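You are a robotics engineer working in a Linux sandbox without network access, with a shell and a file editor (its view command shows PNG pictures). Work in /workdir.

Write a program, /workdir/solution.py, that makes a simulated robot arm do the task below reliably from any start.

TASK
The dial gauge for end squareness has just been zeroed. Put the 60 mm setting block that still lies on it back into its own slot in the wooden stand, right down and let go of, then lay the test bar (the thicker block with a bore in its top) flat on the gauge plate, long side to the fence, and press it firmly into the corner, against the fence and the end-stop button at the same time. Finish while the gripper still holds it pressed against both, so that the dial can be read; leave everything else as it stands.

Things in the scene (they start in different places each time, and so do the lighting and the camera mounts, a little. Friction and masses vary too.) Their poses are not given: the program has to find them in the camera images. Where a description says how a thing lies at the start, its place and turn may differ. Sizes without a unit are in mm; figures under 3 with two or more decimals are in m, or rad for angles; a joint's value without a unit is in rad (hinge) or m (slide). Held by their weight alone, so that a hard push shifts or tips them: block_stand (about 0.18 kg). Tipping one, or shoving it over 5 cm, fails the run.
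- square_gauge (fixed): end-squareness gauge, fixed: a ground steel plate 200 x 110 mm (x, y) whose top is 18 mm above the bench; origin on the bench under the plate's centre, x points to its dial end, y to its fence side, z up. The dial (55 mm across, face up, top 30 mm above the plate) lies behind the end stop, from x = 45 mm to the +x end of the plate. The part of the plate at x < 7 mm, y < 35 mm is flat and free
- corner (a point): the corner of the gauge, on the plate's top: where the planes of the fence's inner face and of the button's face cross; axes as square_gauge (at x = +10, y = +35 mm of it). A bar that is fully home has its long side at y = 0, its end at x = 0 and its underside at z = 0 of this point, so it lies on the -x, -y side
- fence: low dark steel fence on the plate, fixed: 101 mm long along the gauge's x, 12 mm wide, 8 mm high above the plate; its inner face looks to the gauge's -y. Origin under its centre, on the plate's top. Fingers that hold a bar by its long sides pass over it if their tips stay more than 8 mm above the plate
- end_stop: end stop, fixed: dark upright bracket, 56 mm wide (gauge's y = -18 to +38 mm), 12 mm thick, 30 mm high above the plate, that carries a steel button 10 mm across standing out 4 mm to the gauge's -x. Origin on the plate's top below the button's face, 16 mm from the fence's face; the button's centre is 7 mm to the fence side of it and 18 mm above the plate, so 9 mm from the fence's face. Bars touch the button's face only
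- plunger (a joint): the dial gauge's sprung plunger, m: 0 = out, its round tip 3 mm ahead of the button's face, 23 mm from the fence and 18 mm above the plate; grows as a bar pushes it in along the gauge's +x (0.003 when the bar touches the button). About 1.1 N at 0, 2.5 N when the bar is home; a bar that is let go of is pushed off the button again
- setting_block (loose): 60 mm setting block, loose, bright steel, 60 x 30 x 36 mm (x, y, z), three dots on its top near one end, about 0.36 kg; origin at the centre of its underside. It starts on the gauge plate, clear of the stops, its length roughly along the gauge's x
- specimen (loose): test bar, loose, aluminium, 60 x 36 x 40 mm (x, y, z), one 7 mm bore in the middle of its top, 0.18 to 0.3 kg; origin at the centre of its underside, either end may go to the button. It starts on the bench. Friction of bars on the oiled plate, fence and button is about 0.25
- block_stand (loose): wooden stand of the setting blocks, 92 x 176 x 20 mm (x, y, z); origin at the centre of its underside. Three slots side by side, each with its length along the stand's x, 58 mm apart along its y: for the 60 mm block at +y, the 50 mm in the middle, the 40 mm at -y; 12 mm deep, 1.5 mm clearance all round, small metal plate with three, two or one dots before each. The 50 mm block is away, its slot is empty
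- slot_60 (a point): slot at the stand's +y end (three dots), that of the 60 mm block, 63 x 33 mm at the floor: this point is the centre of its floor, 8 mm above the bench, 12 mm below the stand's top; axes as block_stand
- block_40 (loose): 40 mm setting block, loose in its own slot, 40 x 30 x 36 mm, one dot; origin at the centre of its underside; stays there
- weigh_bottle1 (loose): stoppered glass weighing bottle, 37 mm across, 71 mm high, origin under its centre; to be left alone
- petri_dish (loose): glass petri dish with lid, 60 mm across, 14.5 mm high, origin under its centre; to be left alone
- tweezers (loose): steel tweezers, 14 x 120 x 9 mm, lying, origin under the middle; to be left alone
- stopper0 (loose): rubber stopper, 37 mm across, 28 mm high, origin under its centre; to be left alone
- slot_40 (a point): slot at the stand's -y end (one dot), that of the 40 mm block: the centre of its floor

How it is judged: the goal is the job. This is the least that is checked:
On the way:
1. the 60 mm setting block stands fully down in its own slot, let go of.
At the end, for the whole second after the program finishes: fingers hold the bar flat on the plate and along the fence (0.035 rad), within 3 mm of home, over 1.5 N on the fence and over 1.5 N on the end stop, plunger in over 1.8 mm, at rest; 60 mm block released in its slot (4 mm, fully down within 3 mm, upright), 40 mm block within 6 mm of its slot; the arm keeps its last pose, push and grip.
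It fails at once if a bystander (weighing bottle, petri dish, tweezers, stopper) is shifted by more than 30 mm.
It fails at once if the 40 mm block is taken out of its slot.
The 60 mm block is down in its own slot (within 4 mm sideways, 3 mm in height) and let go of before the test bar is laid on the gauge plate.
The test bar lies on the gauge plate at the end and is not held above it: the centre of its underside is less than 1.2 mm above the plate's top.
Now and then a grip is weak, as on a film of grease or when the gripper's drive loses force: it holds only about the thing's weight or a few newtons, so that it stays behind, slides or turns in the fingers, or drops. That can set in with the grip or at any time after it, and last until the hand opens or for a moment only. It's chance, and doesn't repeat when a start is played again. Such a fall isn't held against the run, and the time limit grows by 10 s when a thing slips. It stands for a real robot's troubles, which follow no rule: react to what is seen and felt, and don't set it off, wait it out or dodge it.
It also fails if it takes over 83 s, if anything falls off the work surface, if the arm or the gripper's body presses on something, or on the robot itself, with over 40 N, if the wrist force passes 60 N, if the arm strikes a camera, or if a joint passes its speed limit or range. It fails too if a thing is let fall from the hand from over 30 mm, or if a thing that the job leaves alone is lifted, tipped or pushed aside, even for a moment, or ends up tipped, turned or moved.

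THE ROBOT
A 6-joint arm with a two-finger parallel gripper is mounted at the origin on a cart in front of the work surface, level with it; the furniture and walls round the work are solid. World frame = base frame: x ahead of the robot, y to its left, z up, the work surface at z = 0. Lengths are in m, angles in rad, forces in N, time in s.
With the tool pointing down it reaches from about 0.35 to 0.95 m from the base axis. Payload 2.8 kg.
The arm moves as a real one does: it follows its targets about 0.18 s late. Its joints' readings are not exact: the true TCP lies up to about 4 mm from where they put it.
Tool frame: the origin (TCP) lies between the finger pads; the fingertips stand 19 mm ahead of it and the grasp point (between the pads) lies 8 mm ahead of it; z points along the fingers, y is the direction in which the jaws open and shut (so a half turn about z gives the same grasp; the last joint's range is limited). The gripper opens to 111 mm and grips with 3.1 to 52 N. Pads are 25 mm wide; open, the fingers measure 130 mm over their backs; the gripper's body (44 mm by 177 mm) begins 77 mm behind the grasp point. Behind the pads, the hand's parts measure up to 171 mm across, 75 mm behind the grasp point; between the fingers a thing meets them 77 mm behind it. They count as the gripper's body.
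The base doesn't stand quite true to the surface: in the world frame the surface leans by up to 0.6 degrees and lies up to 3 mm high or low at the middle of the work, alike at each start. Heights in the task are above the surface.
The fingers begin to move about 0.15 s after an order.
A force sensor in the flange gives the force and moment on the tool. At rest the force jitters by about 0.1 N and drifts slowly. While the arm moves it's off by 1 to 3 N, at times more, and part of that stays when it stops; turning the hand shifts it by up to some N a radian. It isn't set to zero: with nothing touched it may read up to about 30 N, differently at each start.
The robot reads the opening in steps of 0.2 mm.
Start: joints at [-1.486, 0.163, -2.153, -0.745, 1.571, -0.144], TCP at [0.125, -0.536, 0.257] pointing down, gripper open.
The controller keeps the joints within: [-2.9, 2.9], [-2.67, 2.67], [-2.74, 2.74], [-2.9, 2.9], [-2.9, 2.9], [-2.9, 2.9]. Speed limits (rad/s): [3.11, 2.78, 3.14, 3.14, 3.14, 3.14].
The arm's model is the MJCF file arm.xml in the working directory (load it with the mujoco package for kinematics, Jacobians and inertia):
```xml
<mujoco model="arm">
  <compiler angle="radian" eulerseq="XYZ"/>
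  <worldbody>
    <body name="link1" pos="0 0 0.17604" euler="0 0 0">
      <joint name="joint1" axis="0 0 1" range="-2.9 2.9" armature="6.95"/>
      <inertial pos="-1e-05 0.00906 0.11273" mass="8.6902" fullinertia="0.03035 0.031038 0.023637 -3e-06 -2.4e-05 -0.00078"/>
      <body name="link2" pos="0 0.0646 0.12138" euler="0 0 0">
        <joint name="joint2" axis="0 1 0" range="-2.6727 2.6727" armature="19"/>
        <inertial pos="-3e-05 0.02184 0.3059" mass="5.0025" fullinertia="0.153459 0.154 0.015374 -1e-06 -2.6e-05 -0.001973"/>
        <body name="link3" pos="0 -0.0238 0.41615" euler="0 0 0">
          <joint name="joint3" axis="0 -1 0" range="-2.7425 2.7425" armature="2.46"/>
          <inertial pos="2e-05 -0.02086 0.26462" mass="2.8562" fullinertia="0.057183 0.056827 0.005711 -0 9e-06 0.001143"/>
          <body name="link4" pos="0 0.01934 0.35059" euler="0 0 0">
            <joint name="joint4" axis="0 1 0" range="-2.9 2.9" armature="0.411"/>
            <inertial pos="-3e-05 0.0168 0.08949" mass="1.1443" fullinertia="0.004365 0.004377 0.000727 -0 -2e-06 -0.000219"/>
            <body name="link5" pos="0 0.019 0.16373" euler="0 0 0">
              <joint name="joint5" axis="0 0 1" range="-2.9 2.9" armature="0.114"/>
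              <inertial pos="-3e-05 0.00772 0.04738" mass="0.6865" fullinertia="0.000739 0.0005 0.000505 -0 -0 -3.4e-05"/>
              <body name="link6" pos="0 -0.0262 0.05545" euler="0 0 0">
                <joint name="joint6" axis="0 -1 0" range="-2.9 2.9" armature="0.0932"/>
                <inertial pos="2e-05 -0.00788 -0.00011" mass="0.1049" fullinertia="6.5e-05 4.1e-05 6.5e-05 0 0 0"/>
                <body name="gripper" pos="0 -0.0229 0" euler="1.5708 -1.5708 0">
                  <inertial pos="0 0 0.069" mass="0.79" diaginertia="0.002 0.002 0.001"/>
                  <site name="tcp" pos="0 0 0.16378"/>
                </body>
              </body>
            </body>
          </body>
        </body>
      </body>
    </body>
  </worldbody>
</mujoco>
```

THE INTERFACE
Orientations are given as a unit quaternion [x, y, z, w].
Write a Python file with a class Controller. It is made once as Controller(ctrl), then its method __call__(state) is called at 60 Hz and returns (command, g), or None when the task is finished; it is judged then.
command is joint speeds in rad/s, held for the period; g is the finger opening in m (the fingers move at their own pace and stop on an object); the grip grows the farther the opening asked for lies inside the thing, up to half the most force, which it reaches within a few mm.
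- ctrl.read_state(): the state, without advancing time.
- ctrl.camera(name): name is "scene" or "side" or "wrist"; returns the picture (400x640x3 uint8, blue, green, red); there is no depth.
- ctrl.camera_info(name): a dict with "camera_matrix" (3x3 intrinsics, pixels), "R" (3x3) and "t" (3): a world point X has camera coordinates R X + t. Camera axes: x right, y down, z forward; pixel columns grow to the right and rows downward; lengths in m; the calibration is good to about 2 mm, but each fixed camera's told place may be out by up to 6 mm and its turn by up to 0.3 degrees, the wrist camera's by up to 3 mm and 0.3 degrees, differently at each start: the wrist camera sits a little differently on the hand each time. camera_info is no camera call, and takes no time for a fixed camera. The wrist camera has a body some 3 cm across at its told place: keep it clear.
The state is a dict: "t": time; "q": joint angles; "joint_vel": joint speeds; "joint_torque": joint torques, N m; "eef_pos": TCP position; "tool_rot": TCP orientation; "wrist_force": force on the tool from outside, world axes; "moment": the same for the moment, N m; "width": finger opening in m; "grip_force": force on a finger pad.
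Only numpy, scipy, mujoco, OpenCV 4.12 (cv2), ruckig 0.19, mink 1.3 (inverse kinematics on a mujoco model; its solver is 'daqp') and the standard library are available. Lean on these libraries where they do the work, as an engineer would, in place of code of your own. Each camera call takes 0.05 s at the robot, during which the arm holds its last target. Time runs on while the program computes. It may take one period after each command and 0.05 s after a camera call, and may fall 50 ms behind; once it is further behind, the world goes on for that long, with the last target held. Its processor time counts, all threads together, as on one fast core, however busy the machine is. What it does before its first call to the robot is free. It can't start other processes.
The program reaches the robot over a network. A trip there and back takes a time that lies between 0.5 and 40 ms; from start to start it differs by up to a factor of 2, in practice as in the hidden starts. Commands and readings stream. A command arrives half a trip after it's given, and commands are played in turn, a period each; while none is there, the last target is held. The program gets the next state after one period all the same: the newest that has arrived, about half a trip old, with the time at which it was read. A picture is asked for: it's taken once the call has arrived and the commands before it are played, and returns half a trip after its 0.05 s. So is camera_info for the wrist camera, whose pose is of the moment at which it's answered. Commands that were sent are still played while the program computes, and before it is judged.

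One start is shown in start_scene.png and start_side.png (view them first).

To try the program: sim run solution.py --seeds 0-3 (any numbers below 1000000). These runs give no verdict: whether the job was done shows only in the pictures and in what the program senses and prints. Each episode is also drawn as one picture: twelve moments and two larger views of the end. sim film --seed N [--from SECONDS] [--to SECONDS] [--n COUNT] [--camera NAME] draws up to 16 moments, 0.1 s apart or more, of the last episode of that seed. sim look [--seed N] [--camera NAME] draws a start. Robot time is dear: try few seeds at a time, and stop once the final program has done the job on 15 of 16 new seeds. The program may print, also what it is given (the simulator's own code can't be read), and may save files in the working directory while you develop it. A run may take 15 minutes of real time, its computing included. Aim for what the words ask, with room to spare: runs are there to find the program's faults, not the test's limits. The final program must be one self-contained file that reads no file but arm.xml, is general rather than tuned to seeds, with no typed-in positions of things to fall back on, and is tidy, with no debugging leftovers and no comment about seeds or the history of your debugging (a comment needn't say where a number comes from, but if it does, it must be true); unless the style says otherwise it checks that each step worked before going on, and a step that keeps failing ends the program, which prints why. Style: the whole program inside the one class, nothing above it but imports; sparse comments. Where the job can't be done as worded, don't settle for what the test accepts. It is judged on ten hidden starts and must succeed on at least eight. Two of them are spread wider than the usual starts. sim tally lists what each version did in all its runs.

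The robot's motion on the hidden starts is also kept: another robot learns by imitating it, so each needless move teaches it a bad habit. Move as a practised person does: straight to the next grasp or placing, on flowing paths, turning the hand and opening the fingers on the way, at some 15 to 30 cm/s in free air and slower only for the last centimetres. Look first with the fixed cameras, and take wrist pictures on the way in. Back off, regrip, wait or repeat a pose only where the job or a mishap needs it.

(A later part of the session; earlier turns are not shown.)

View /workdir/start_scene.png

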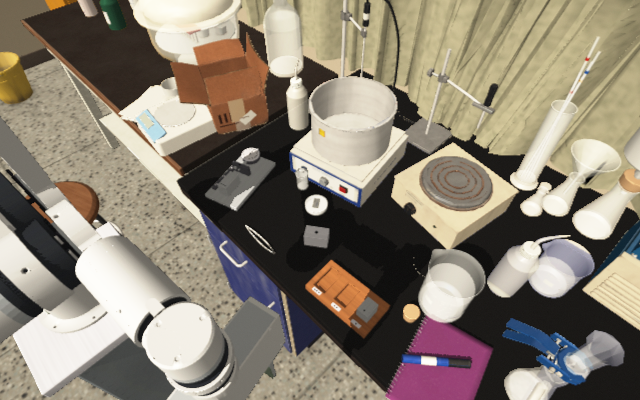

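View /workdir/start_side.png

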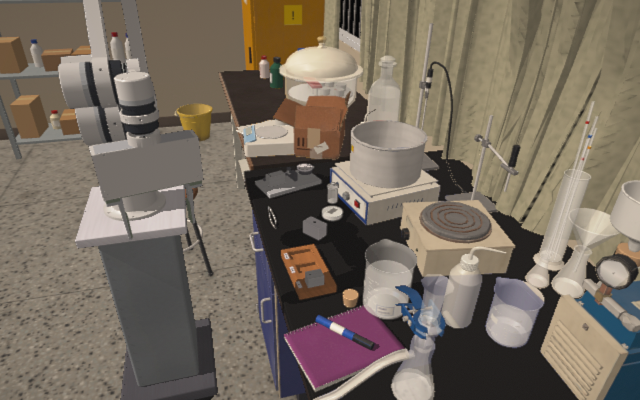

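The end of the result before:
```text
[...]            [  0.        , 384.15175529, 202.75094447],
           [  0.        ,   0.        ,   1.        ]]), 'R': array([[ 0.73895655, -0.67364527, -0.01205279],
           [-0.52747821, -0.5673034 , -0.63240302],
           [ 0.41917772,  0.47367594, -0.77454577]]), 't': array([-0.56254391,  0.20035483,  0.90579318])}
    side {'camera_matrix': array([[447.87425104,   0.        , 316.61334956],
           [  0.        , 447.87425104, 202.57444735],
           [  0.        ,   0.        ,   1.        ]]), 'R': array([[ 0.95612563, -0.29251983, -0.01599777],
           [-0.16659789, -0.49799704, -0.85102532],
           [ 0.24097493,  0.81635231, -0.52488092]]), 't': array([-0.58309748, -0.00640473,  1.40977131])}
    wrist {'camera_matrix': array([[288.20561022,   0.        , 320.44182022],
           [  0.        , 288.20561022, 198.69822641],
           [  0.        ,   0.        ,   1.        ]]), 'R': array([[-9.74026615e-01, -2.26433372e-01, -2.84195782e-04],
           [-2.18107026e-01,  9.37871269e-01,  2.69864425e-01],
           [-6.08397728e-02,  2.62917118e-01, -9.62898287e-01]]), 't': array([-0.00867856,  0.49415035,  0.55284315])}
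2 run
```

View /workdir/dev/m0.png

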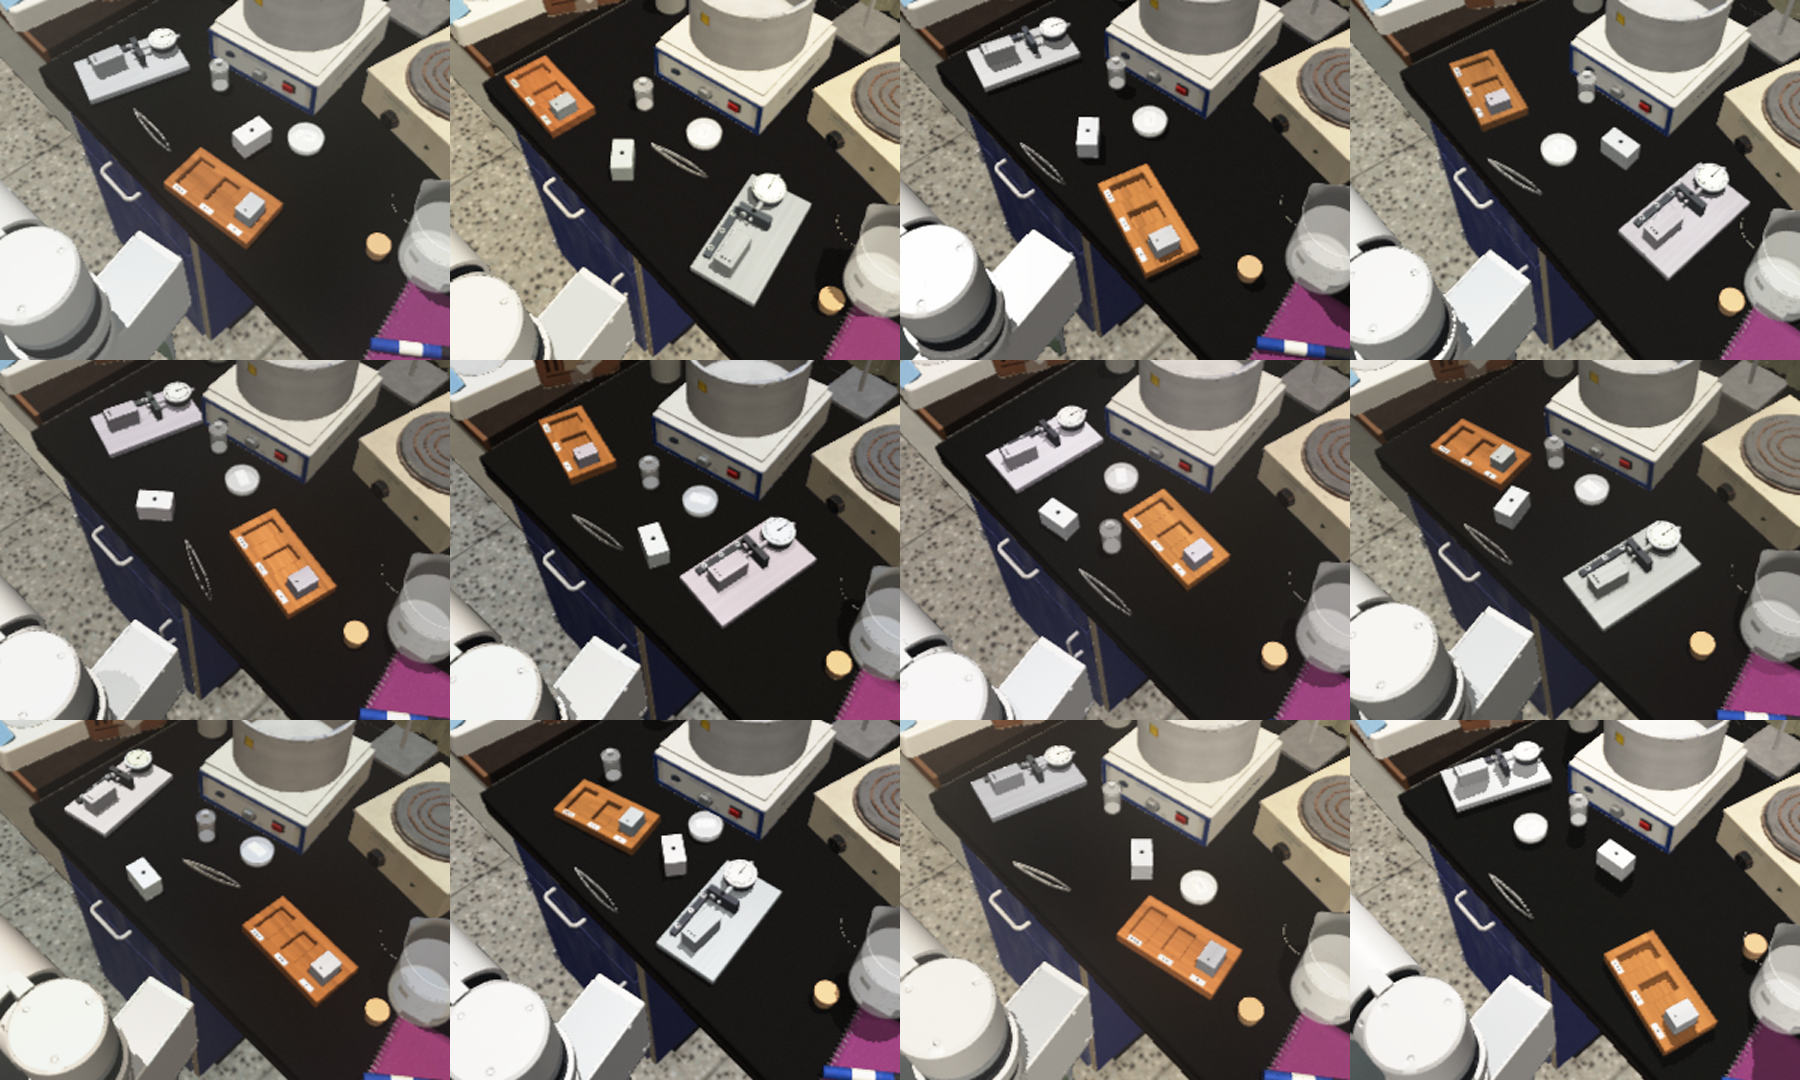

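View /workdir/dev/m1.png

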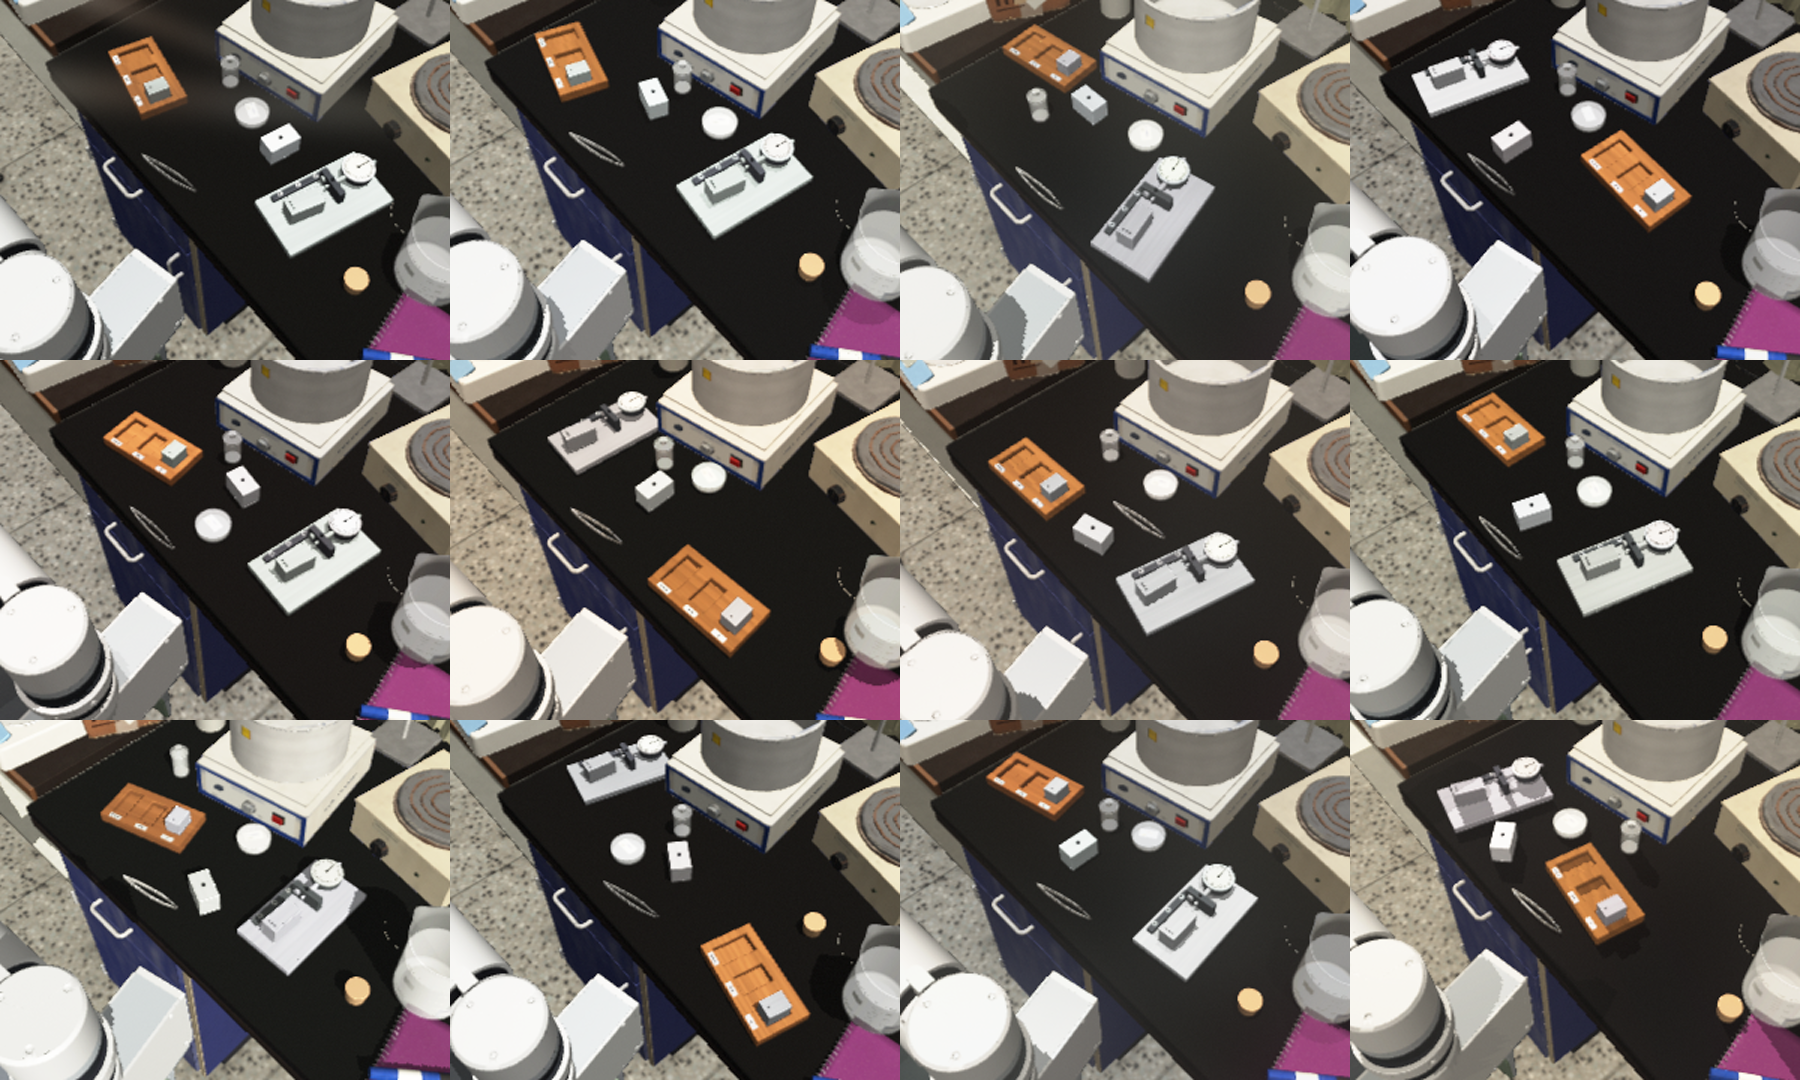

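```bash
cd /workdir; mkdir -p dev/cap; cat > dev/p1.py <<'E'
import numpy as np, cv2, pickle, time, os
class Controller:
    def __init__(s,ctrl):
        d={}
        for n in ('scene','side','wrist'):
            t0=ctrl.read_state()['t']
            d[n]=(ctrl.camera(n),ctrl.camera_info(n))
            print(n,t0,ctrl.read_state()['t'])
        d['st']=ctrl.read_state()
        pickle.dump(d,open('/workdir/dev/cap/%d.pkl'%time.time_ns(),'wb'))
    def __call__(s,st):
        return None
E
sim run dev/p1.py --seeds 0-7; ls dev/cap pics
```

```text
seed 0: ran (1.5 s)
  peaks (forces smoothed over 0.04 s; joint_speed as a share of its limit): {'wrist_N': 0.02, 'joint_speed': 0.0}
  printed:
    scene 0.0 0.0583
    side 0.0583 0.1167
    wrist 0.1167 0.1917
seed 1: ran (1.53 s)
  peaks (forces smoothed over 0.04 s; joint_speed as a share of its limit): {'wrist_N': 0.02, 'joint_speed': 0.0}
  printed:
    scene 0.0 0.0583
    side 0.0583 0.1333
    wrist 0.1333 0.225
seed 2: ran (1.53 s)
  peaks (forces smoothed over 0.04 s; joint_speed as a share of its limit): {'wrist_N': 0.02, 'joint_speed': 0.0}
  printed:
    scene 0.0 0.0583
    side 0.0583 0.1333
    wrist 0.1333 0.225
seed 3: ran (1.53 s)
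  peaks (forces smoothed over 0.04 s; joint_speed as a share of its limit): {'wrist_N': 0.02, 'joint_speed': 0.0}
  printed:
    scene 0.0 0.0583
    side 0.0583 0.1333
    wrist 0.1333 0.225
seed 4: ran (1.54 s)
  peaks (forces smoothed over 0.04 s; joint_speed as a share of its limit): {'wrist_N': 0.02, 'joint_speed': 0.0}
  printed:
    scene 0.0 0.0667
    side 0.0667 0.1417
    wrist 0.1417 0.2333
seed 5: ran (1.51 s)
  peaks (forces smoothed over 0.04 s; joint_speed as a share of its limit): {'wrist_N': 0.02, 'joint_speed': 0.0}
  printed:
    scene 0.0 0.0583
    side 0.0583 0.125
    wrist 0.125 0.2
seed 6: ran (1.54 s)
  peaks (forces smoothed over 0.04 s; joint_speed as a share of its limit): {'wrist_N': 0.02, 'joint_speed': 0.0}
  printed:
    scene 0.0 0.0667
    side 0.0667 0.1417
    wrist 0.1417 0.2333
seed 7: ran (1.52 s)
  peaks (forces smoothed over 0.04 s; joint_speed as a share of its limit): {'wrist_N': 0.02, 'joint_speed': 0.0}
  printed:
    scene 0.0 0.0583
    side 0.0583 0.125
    wrist 0.125 0.2083
8 run
dev/cap:
1799221364385116495.pkl
1799221364437285153.pkl
1799221364528915798.pkl
1799221364715848142.pkl
1799221368517659361.pkl
1799221368772879244.pkl
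1799221368861642437.pkl
1799221369540618023.pkl

pics:
look_1.png
look_2.png
look_3.png
look_4.png
look_5.png
```

```bash
cd /workdir; cat > dev/rect.py <<'E'
import cv2,numpy as np,pickle,glob
out=[];o2=[];w=[]
def rect(img,info,z,res=0.002):
    K,R,t=info['camera_matrix'],info['R'],info['t']
    A=np.array([[0,-res,0.5],[-res,0,1.0],[0,0,1]])[[1,0,2]]
    H=K@np.c_[R[:,0],R[:,1],t+z*R[:,2]]@A
    return cv2.warpPerspective(img,H,(int(1.0/res),int(0.75/res)),flags=cv2.INTER_CUBIC|cv2.WARP_INVERSE_MAP)
for f in sorted(glob.glob('dev/cap/*.pkl')):
    d=pickle.load(open(f,'rb'))
    for n,o in (('scene',out),('side',o2)):
        r=rect(*d[n],0.018)
        for k in range(0,500,50): cv2.line(r,(k,0),(k,5),(0,255,0)); cv2.line(r,(0,k),(5,k),(0,255,0))
        o.append(r)
    w.append(d['wrist'][0])
cv2.imwrite('dev/a.png',np.vstack([np.hstack(out[:4]),np.hstack(out[4:]),np.hstack(o2[:4])]))
cv2.imwrite('dev/b.png',np.vstack([np.hstack([cv2.resize(i[200:400,100:540],None,fx=2,fy=2,interpolation=cv2.INTER_CUBIC) for i in w[2*k:2*k+2]]) for k in range(3)]))
from scipy.spatial.transform import Rotation as Ro
st=d['st'];Rt=Ro.from_quat(st['tool_rot']).as_matrix();i=d['wrist'][1]
print(Rt.T@(-i['R'].T@i['t']-st['eef_pos']), i['R']@Rt)
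E
python dev/rect.py
```

View /workdir/dev/a.png

View /workdir/dev/b.png

```text
[ 0.07520428  0.0090516  -0.14226334] [[-3.80994680e-04  9.99999926e-01  4.72305043e-05]
 [-9.63330833e-01 -3.54351239e-04 -2.68316195e-01]
 [-2.68316159e-01 -1.47725644e-04  9.63330897e-01]]
```

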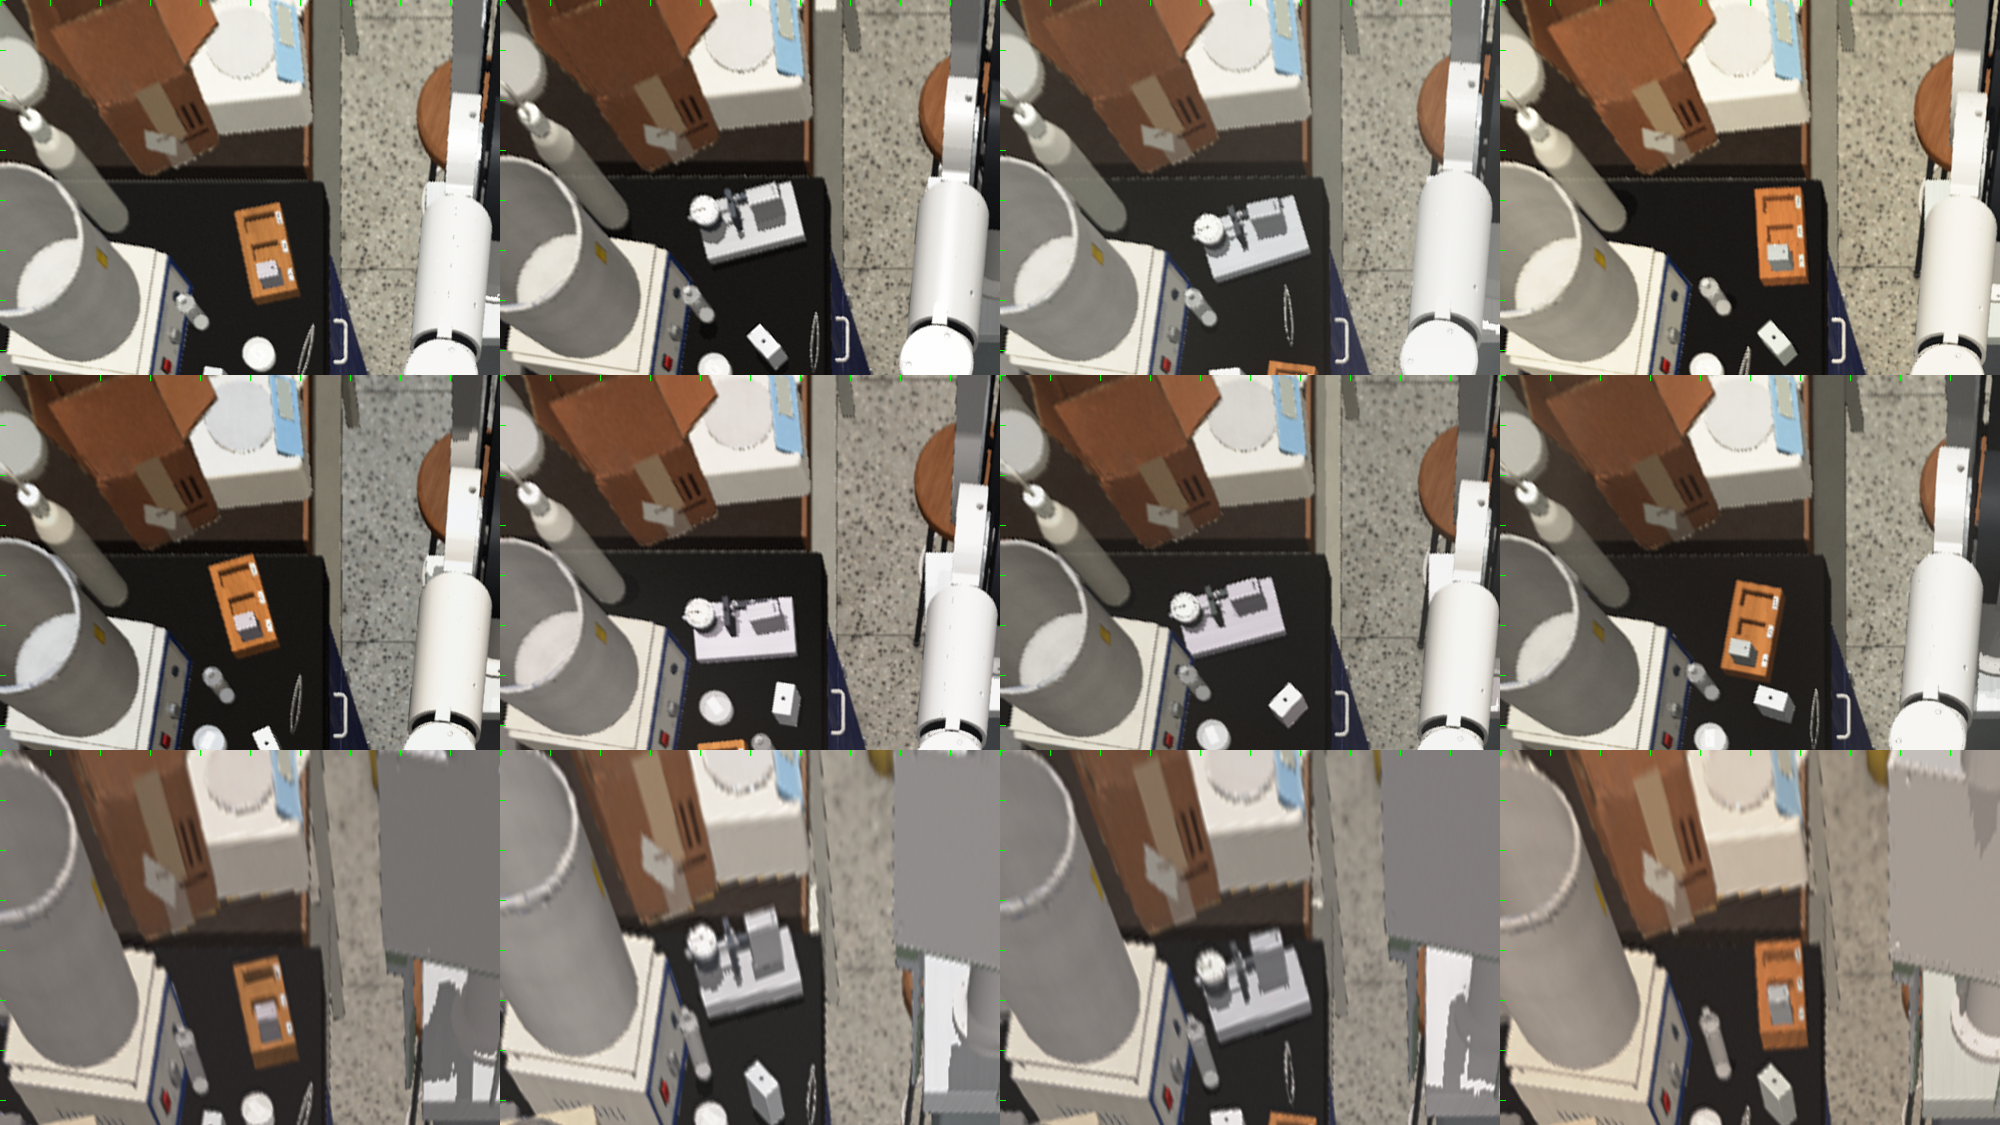

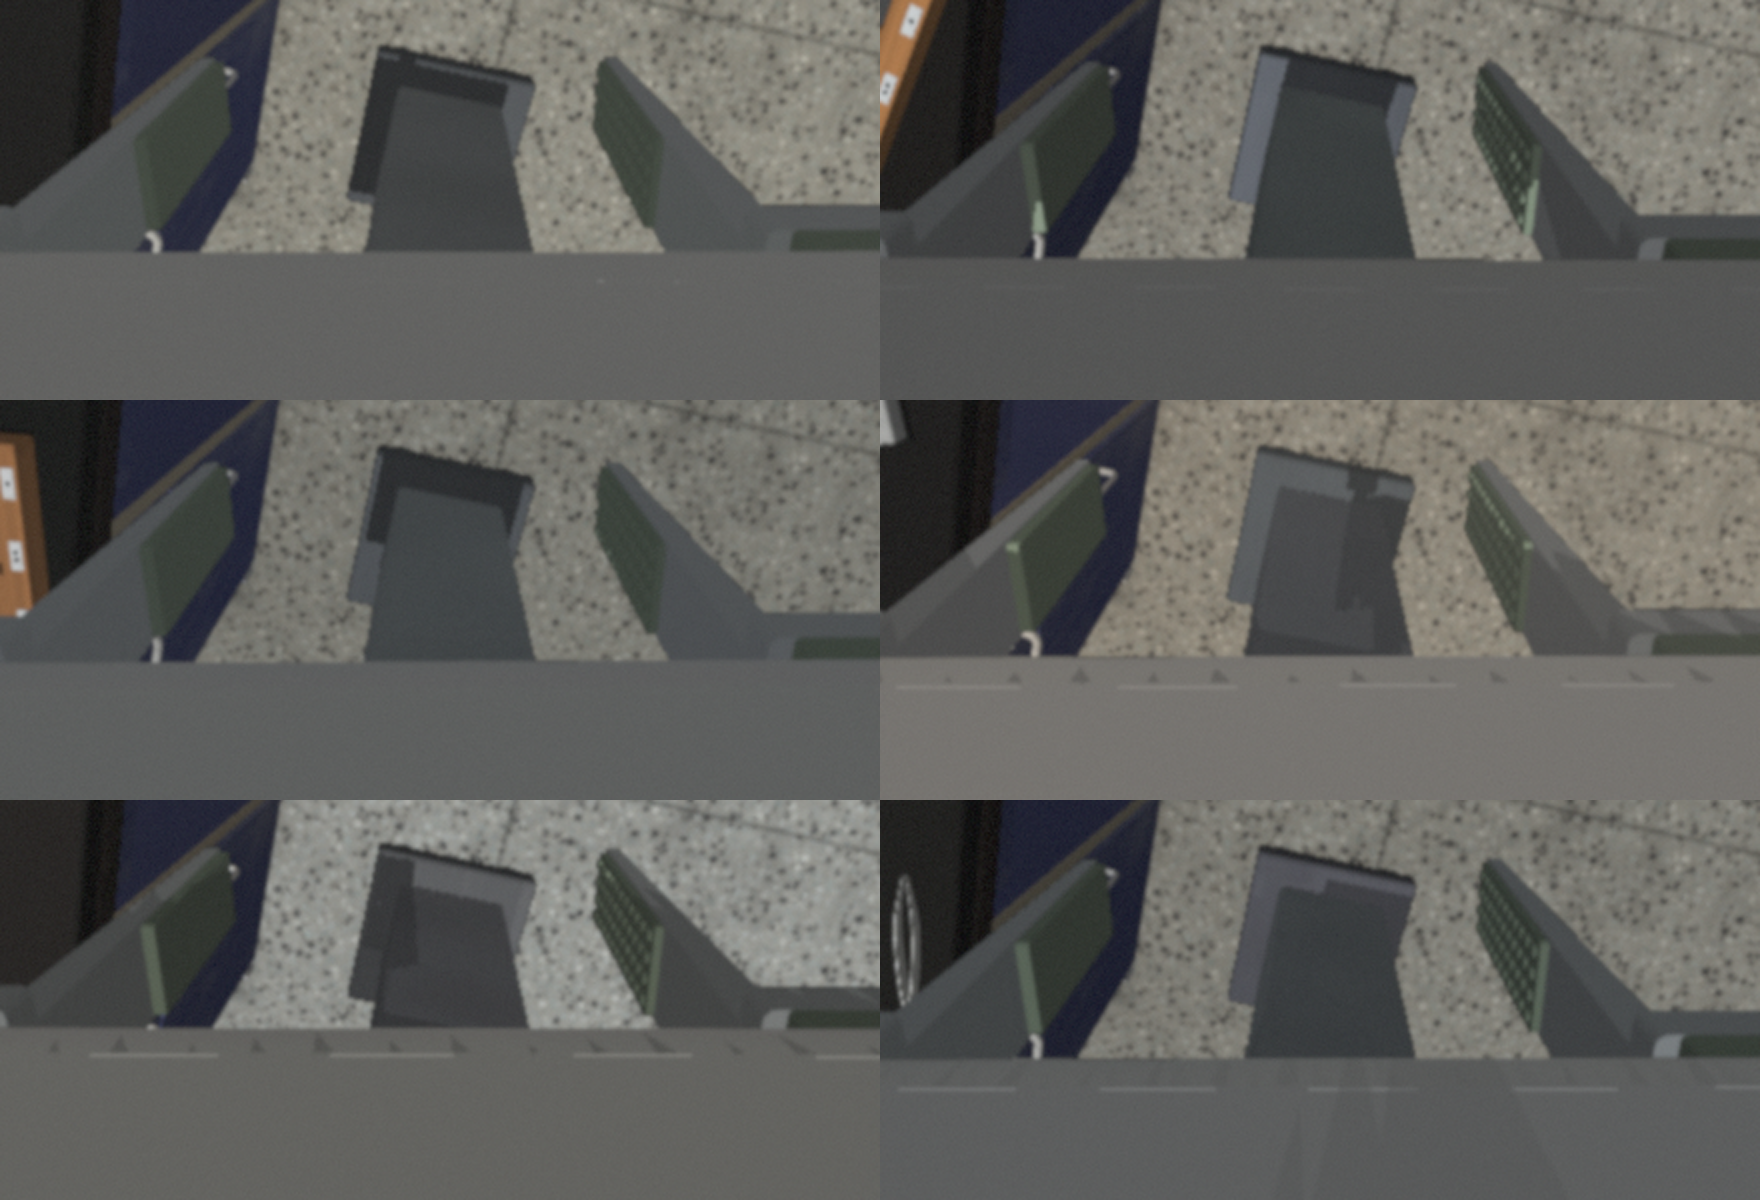

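```bash
cd /workdir; cat > dev/coarse.py <<'E'
import cv2,numpy as np,pickle,glob,time
def candidates(feat, info, z, size, n, step, res=0.003):
    K,R,t=info['camera_matrix'],info['R'],info['t']
    H=K@np.c_[R[:,0],R[:,1],t+z*R[:,2]]
    c0=np.array([0.55,-0.2]); N=int(1.1/res)
    a,b=[int(round(s/2/res)) for s in size]
    out=[]
    for yaw in np.arange(0,np.pi/2,step):
        c,s=np.cos(yaw),np.sin(yaw)
        A=np.eye(3);A[:2,:2]=res*np.array([[c,-s],[s,c]]);A[:2,2]=c0-A[:2,:2]@[N/2,N/2]
        f=cv2.warpPerspective(feat,H@A,(N,N),flags=cv2.INTER_LINEAR|cv2.WARP_INVERSE_MAP,borderMode=cv2.BORDER_REPLICATE)
        gx=np.clip(np.roll(f,-2,1)-np.roll(f,2,1),-.6,.6);gy=np.clip(np.roll(f,-2,0)-np.roll(f,2,0),-.6,.6)
        for k,(p,q) in enumerate(((a,b),(b,a))):
            sx=cv2.blur(gx,(1,2*q-1));sy=cv2.blur(gy,(2*p-1,1))
            sc=sum(np.sqrt(np.maximum(m,0)) for m in (np.roll(sx,p,1),-np.roll(sx,-p,1),np.roll(sy,q,0),-np.roll(sy,-q,0)))
            for _ in range(3):
                _,v,_,l=cv2.minMaxLoc(sc); cv2.circle(sc,l,b,0,-1)
                out.append((v,*(A@[*l,1])[:2],yaw+k*np.pi/2))
    out.sort(reverse=True); keep=[]
    for o in out:
        if all(np.hypot(o[1]-k[1],o[2]-k[2])>size[1]/2 for k in keep): keep.append(o)
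    return keep[:n]
def feats(img):
    f=img.astype(np.float32)
    return np.log(f.min(2)+25), np.log(np.maximum(f[...,2]-f[...,0],0)+25)
if __name__=='__main__':
    info=pickle.load(open(sorted(glob.glob('dev/cap/*'))[0],'rb'))['scene'][1]
    ims=[]
    for f in [f'dev/look/scene_{s}.png' for s in range(23)]+['start_scene.png']:
        img=cv2.imread(f); g,o=feats(img); t0=time.time(); big=cv2.resize(img,None,fx=1.5,fy=1.5)
        row=[]
        for ft,z,size,col,st in ((g,.018,(.2,.11),(0,255,0),.07),(o,.02,(.176,.092),(255,0,0),.07),(g,.04,(.06,.036),(0,0,255),.15)):
            cs=candidates(ft,info,z,size,3,st); row.append([round(c[0],2) for c in cs])
            for i,(v,x,y,a) in enumerate(cs[:1]):
                P=np.array([[x+np.cos(a)*u*size[0]/2-np.sin(a)*w*size[1]/2,y+np.sin(a)*u*size[0]/2+np.cos(a)*w*size[1]/2,z] for u,w in((1,1),(1,-1),(-1,-1),(-1,1))])
                p=(P@info['R'].T+info['t'])@info['camera_matrix'].T;p=p[:,:2]/p[:,2:]*1.5
                cv2.polylines(big,[p.round().astype(np.int32)],True,col)
        print(f,row,round(time.time()-t0,2)); ims.append(big[180:540,240:690])
    cv2.imwrite('dev/a.png',np.vstack([np.hstack(ims[5*r:5*r+5]) for r in range(4)]))
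E
python dev/coarse.py
```

View /workdir/dev/a.png

```text
dev/look/scene_0.png [[2.7, 2.54, 2.25], [2.84, 2.33, 2.18], [3.04, 2.92, 2.89]] 0.2
dev/look/scene_1.png [[2.9, 2.81, 2.41], [2.89, 2.32, 2.25], [3.07, 2.86, 2.81]] 0.19
dev/look/scene_2.png [[2.82, 2.41, 2.37], [2.96, 2.39, 2.34], [3.1, 2.97, 2.88]] 0.21
dev/look/scene_3.png [[2.94, 2.74, 2.39], [3.0, 2.33, 2.25], [3.1, 2.91, 2.86]] 0.2
dev/look/scene_4.png [[2.68, 2.37, 2.36], [2.87, 2.14, 2.14], [3.1, 2.88, 2.85]] 0.21
dev/look/scene_5.png [[2.93, 2.4, 2.36], [3.07, 2.37, 2.17], [3.1, 2.98, 2.93]] 0.2
dev/look/scene_6.png [[2.88, 2.77, 2.3], [2.79, 2.4, 2.33], [3.1, 3.08, 2.87]] 0.19
dev/look/scene_7.png [[2.96, 2.7, 2.37], [2.82, 2.11, 2.1], [3.1, 2.92, 2.79]] 0.18
dev/look/scene_8.png [[2.88, 2.71, 2.42], [3.1, 2.47, 2.14], [3.1, 2.92, 2.88]] 0.19
dev/look/scene_9.png [[2.82, 2.42, 2.41], [2.82, 2.27, 2.2], [3.1, 2.91, 2.88]] 0.18
dev/look/scene_10.png [[2.54, 2.45, 2.35], [2.7, 2.18, 2.14], [2.94, 2.79, 2.79]] 0.18
dev/look/scene_11.png [[2.85, 2.77, 2.34], [3.04, 2.42, 2.37], [3.07, 2.91, 2.87]] 0.19
dev/look/scene_12.png [[2.9, 2.32, 2.29], [2.71, 2.25, 2.15], [3.1, 2.85, 2.84]] 0.2
dev/look/scene_13.png [[2.81, 2.47, 2.35], [2.71, 2.3, 2.15], [3.04, 2.85, 2.74]] 0.19
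dev/look/scene_14.png [[2.89, 2.62, 2.34], [2.8, 2.56, 2.36], [2.95, 2.94, 2.76]] 0.19
dev/look/scene_15.png [[2.81, 2.65, 2.4], [2.9, 2.32, 2.16], [3.1, 3.0, 2.87]] 0.19
dev/look/scene_16.png [[2.96, 2.78, 2.28], [2.78, 2.46, 2.14], [3.1, 2.88, 2.84]] 0.21
dev/look/scene_17.png [[2.81, 2.79, 2.44], [2.88, 2.34, 2.27], [3.1, 2.89, 2.74]] 0.21
dev/look/scene_18.png [[3.02, 2.26, 2.23], [3.02, 2.12, 2.07], [3.09, 2.85, 2.83]] 0.2
dev/look/scene_19.png [[3.04, 2.45, 2.3], [2.91, 2.37, 2.26], [3.02, 2.81, 2.8]] 0.2
dev/look/scene_20.png [[2.84, 2.82, 2.36], [2.67, 2.62, 2.32], [3.07, 2.72, 2.67]] 0.2
dev/look/scene_21.png [[2.77, 2.69, 2.58], [3.07, 2.33, 2.22], [3.1, 3.01, 2.91]] 0.2
dev/look/scene_22.png [[2.9, 2.78, 2.32], [2.79, 2.16, 2.16], [3.1, 2.86, 2.77]] 0.23
start_scene.png [[2.81, 2.74, 2.33], [3.03, 2.47, 2.3], [3.01, 2.75, 2.65]] 0.21
```

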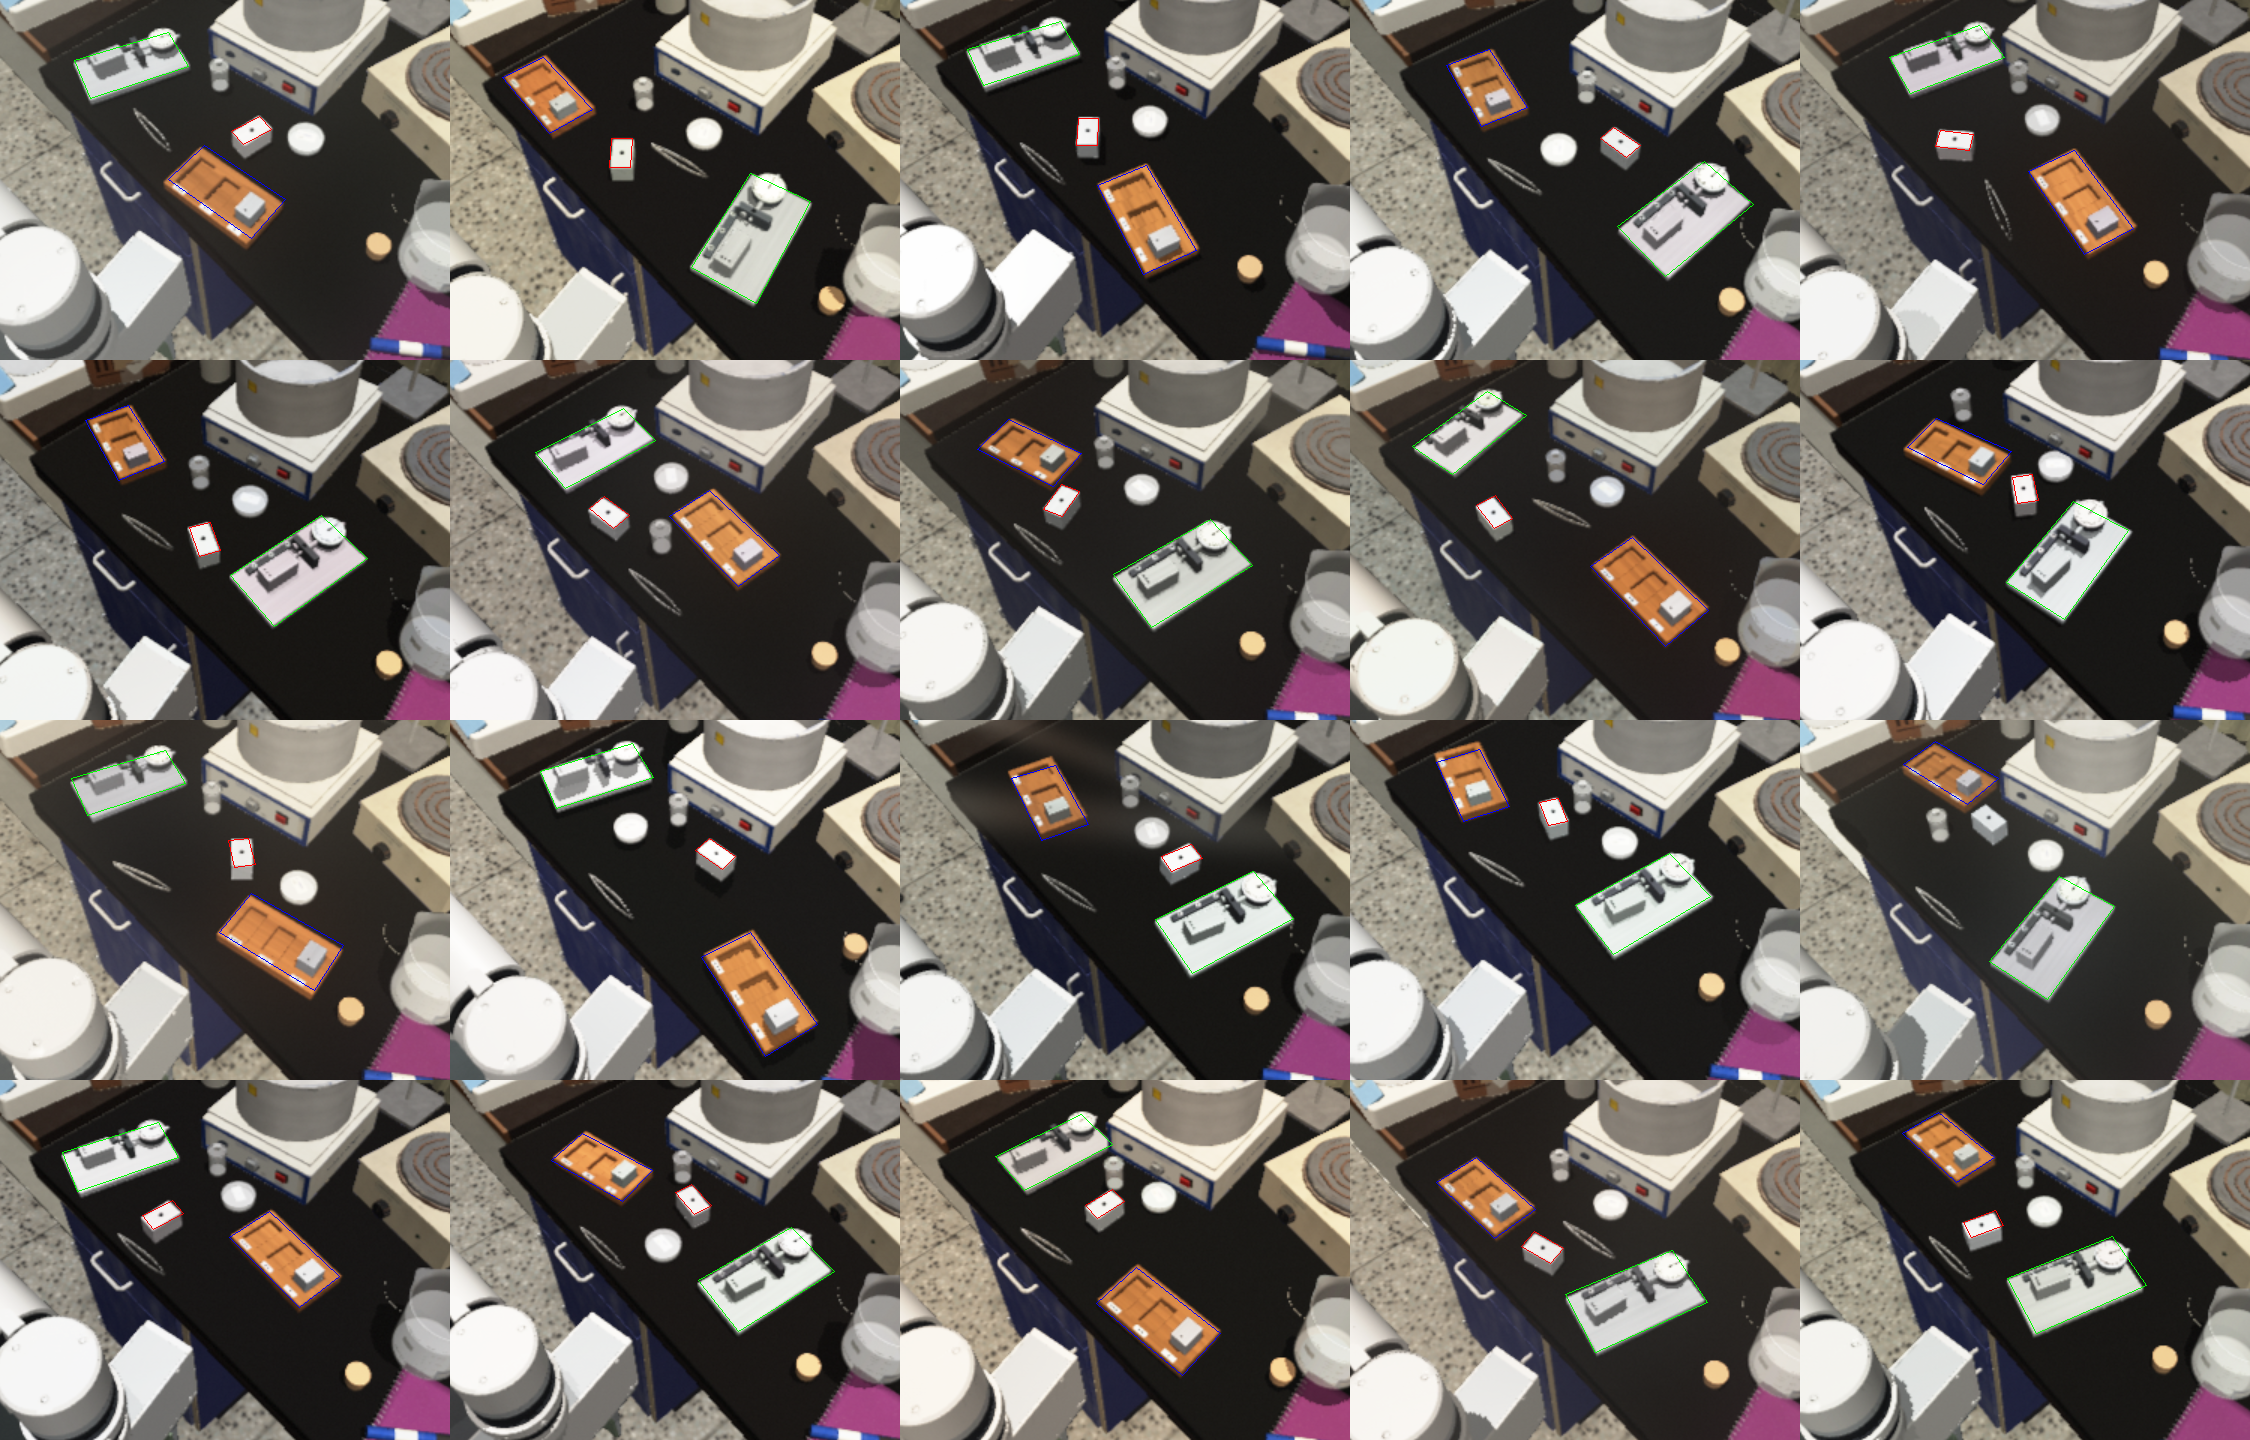

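```bash
cd /workdir; mkdir -p dev/sv; { sed '/^if __name__/,$d' dev/coarse.py; cat <<'E'
import mujoco, mink
from ruckig import Ruckig, InputParameter, OutputParameter, Result, Synchronization
from scipy.spatial.transform import Rotation as Ro
class Controller:
    def __init__(s,ctrl):
        s.c=ctrl; s.m=mujoco.MjModel.from_xml_path('arm.xml'); s.cfg=mink.Configuration(s.m)
        s.task=mink.FrameTask('tcp','site',1.0,1.0)
        s.log=[];s.pics=[];s.g=0.111
        st=ctrl.read_state(); s.cfg.update(st['q'])
        R=Ro.from_quat(st['tool_rot']).as_matrix()
        s.p=np.r_[st['eef_pos'],np.arctan2(R[1,0],R[0,0])]
        s.r=Ruckig(4,1/60);s.i=InputParameter(4);s.o=OutputParameter(4)
        s.i.current_position=s.p;s.i.max_acceleration=[.8,.8,.8,3];s.i.max_jerk=[5,5,5,20];s.i.synchronization=Synchronization.Phase
        s.gen=s.run()
    def snap(s,n,tag):
        a=s.c.read_state(); im=s.c.camera(n); b=s.c.read_state(); inf=s.c.camera_info(n); c=s.c.read_state()
        s.pics.append(dict(n=n,tag=tag,im=im,info=inf,a=a,b=b,c=c)); return im,inf
    def go(s,p,v=.25,snap=None):
        s.i.target_position=p;s.i.max_velocity=[v,v,v,1.2];k=0
        while True:
            r=s.r.update(s.i,s.o);s.o.pass_to_input(s.i);s.p=np.array(s.o.new_position);yield
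            k+=1
            if snap and k==snap[0]: s.snap('wrist',snap[1])
            if r==Result.Finished:return
    def run(s):
        im,inf=s.snap('scene','start');s.snap('side','start');s.snap('wrist','start')
        g,o=feats(im)
        T={}
        for n,ft,z,size,st,off in (('gauge',g,.018,(.2,.11),.07,0),('stand',o,.02,(.176,.092),.07,np.pi/2),('bar',g,.04,(.06,.036),.15,0)):
            v,x,y,a=candidates(ft,inf,z,size,1,st)[0];a=(a+off+np.pi/2)%np.pi-np.pi/2;T[n]=(x,y,a)
        print(T); s.T=T
        for n,d in (('gauge',(-.04,.005)),('stand',(0,.058)),('bar',(0,0))):
            x,y,a=T[n];x+=np.cos(a)*d[0]-np.sin(a)*d[1];y+=np.sin(a)*d[0]+np.cos(a)*d[1]
            s.g=0.06
            yield from s.go([x,y-.06,.16,a])
            yield from s.go([x,y,.16,a],snap=(24,n+'_lat'))
            for _ in range(25): yield
            s.snap('wrist',n+'_hi')
            yield from s.go([x,y,.095,a],snap=(26,n+'_down'))
            for _ in range(25): yield
            s.snap('wrist',n+'_lo')
            if n!='bar': yield from s.go([x,y,.16,a])
    def __call__(s,st):
        try: next(s.gen)
        except StopIteration:
            pickle.dump(dict(log=s.log,pics=s.pics,T=s.T),open('/workdir/dev/sv/%d.pkl'%time.time_ns(),'wb')); return None
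        R=Ro.from_euler('xz',[np.pi,s.p[3]]).as_matrix()
        s.task.set_target(mink.SE3.from_rotation_and_translation(mink.SO3.from_matrix(R),s.p[:3]))
        v=mink.solve_ik(s.cfg,[s.task],1/60,'daqp',1e-6); s.cfg.integrate_inplace(v,1/60)
        s.log.append((st,s.p.copy(),s.cfg.q.copy()))
        return v,s.g
E
} > dev/p2.py; sim run dev/p2.py --seeds 0-1; sim run dev/p2.py --seeds 10; ls dev/sv pics
```

```text
seed 0: ran (16.7 s, 0.23 s of it while the program computed)
  peaks (forces smoothed over 0.04 s; joint_speed as a share of its limit): {'wrist_N': 1.18, 'joint_speed': 0.27}
  printed:
    {'gauge': (np.float64(0.49721835759317423), np.float64(0.02806818766508834), np.float64(-0.31079632679489677)), 'stand': (np.float64(0.4212236648951597), np.float64(-0.3181255921338211), np.float64(0.14000000000000057)), 'bar': (np.float64(0.5407428787375401), np.float64(-0.2686389518125978), np.float64(-0.2207963267948969))}
seed 1: ran (17.46 s, 0.18 s of it while the program computed)
  peaks (forces smoothed over 0.04 s; joint_speed as a share of its limit): {'wrist_N': 1.2, 'joint_speed': 0.36}
  printed:
    {'gauge': (np.float64(0.5087819990672177), np.float64(-0.43660531777435857), np.float64(0.28)), 'stand': (np.float64(0.4370773529981449), np.float64(0.03158686446794523), np.float64(-0.030796326794896522)), 'bar': (np.float64(0.4443007284858163), np.float64(-0.18776627606283058), np.float64(0.75))}
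seed 0 drawn, picture: /workdir/pics/film_12_0.png
seed 1 drawn, picture: /workdir/pics/film_12_1.png
2 run
seed 10: ran (19.63 s, 0.3 s of it while the program computed)
  peaks (forces smoothed over 0.04 s; joint_speed as a share of its limit): {'wrist_N': 1.19, 'joint_speed': 0.28}
  printed:
    {'gauge': (np.float64(0.4866902393520478), np.float64(0.30694365979534544), np.float64(-0.10079632679489592)), 'stand': (np.float64(0.47790339679236), np.float64(-0.40861227146531925), np.float64(0.20999999999999996)), 'bar': (np.float64(0.5534718291599631), np.float64(-0.24871289769952143), np.float64(0.8999999999999999))}
seed 10 drawn, picture: /workdir/pics/film_13_10.png
1 run
dev/sv:
1799221513689039036.pkl
1799221514323651440.pkl
1799221533510414613.pkl

pics:
film_12_0.png
film_12_1.png
film_13_10.png
look_1.png
look_2.png
look_3.png
look_4.png
look_5.png
```

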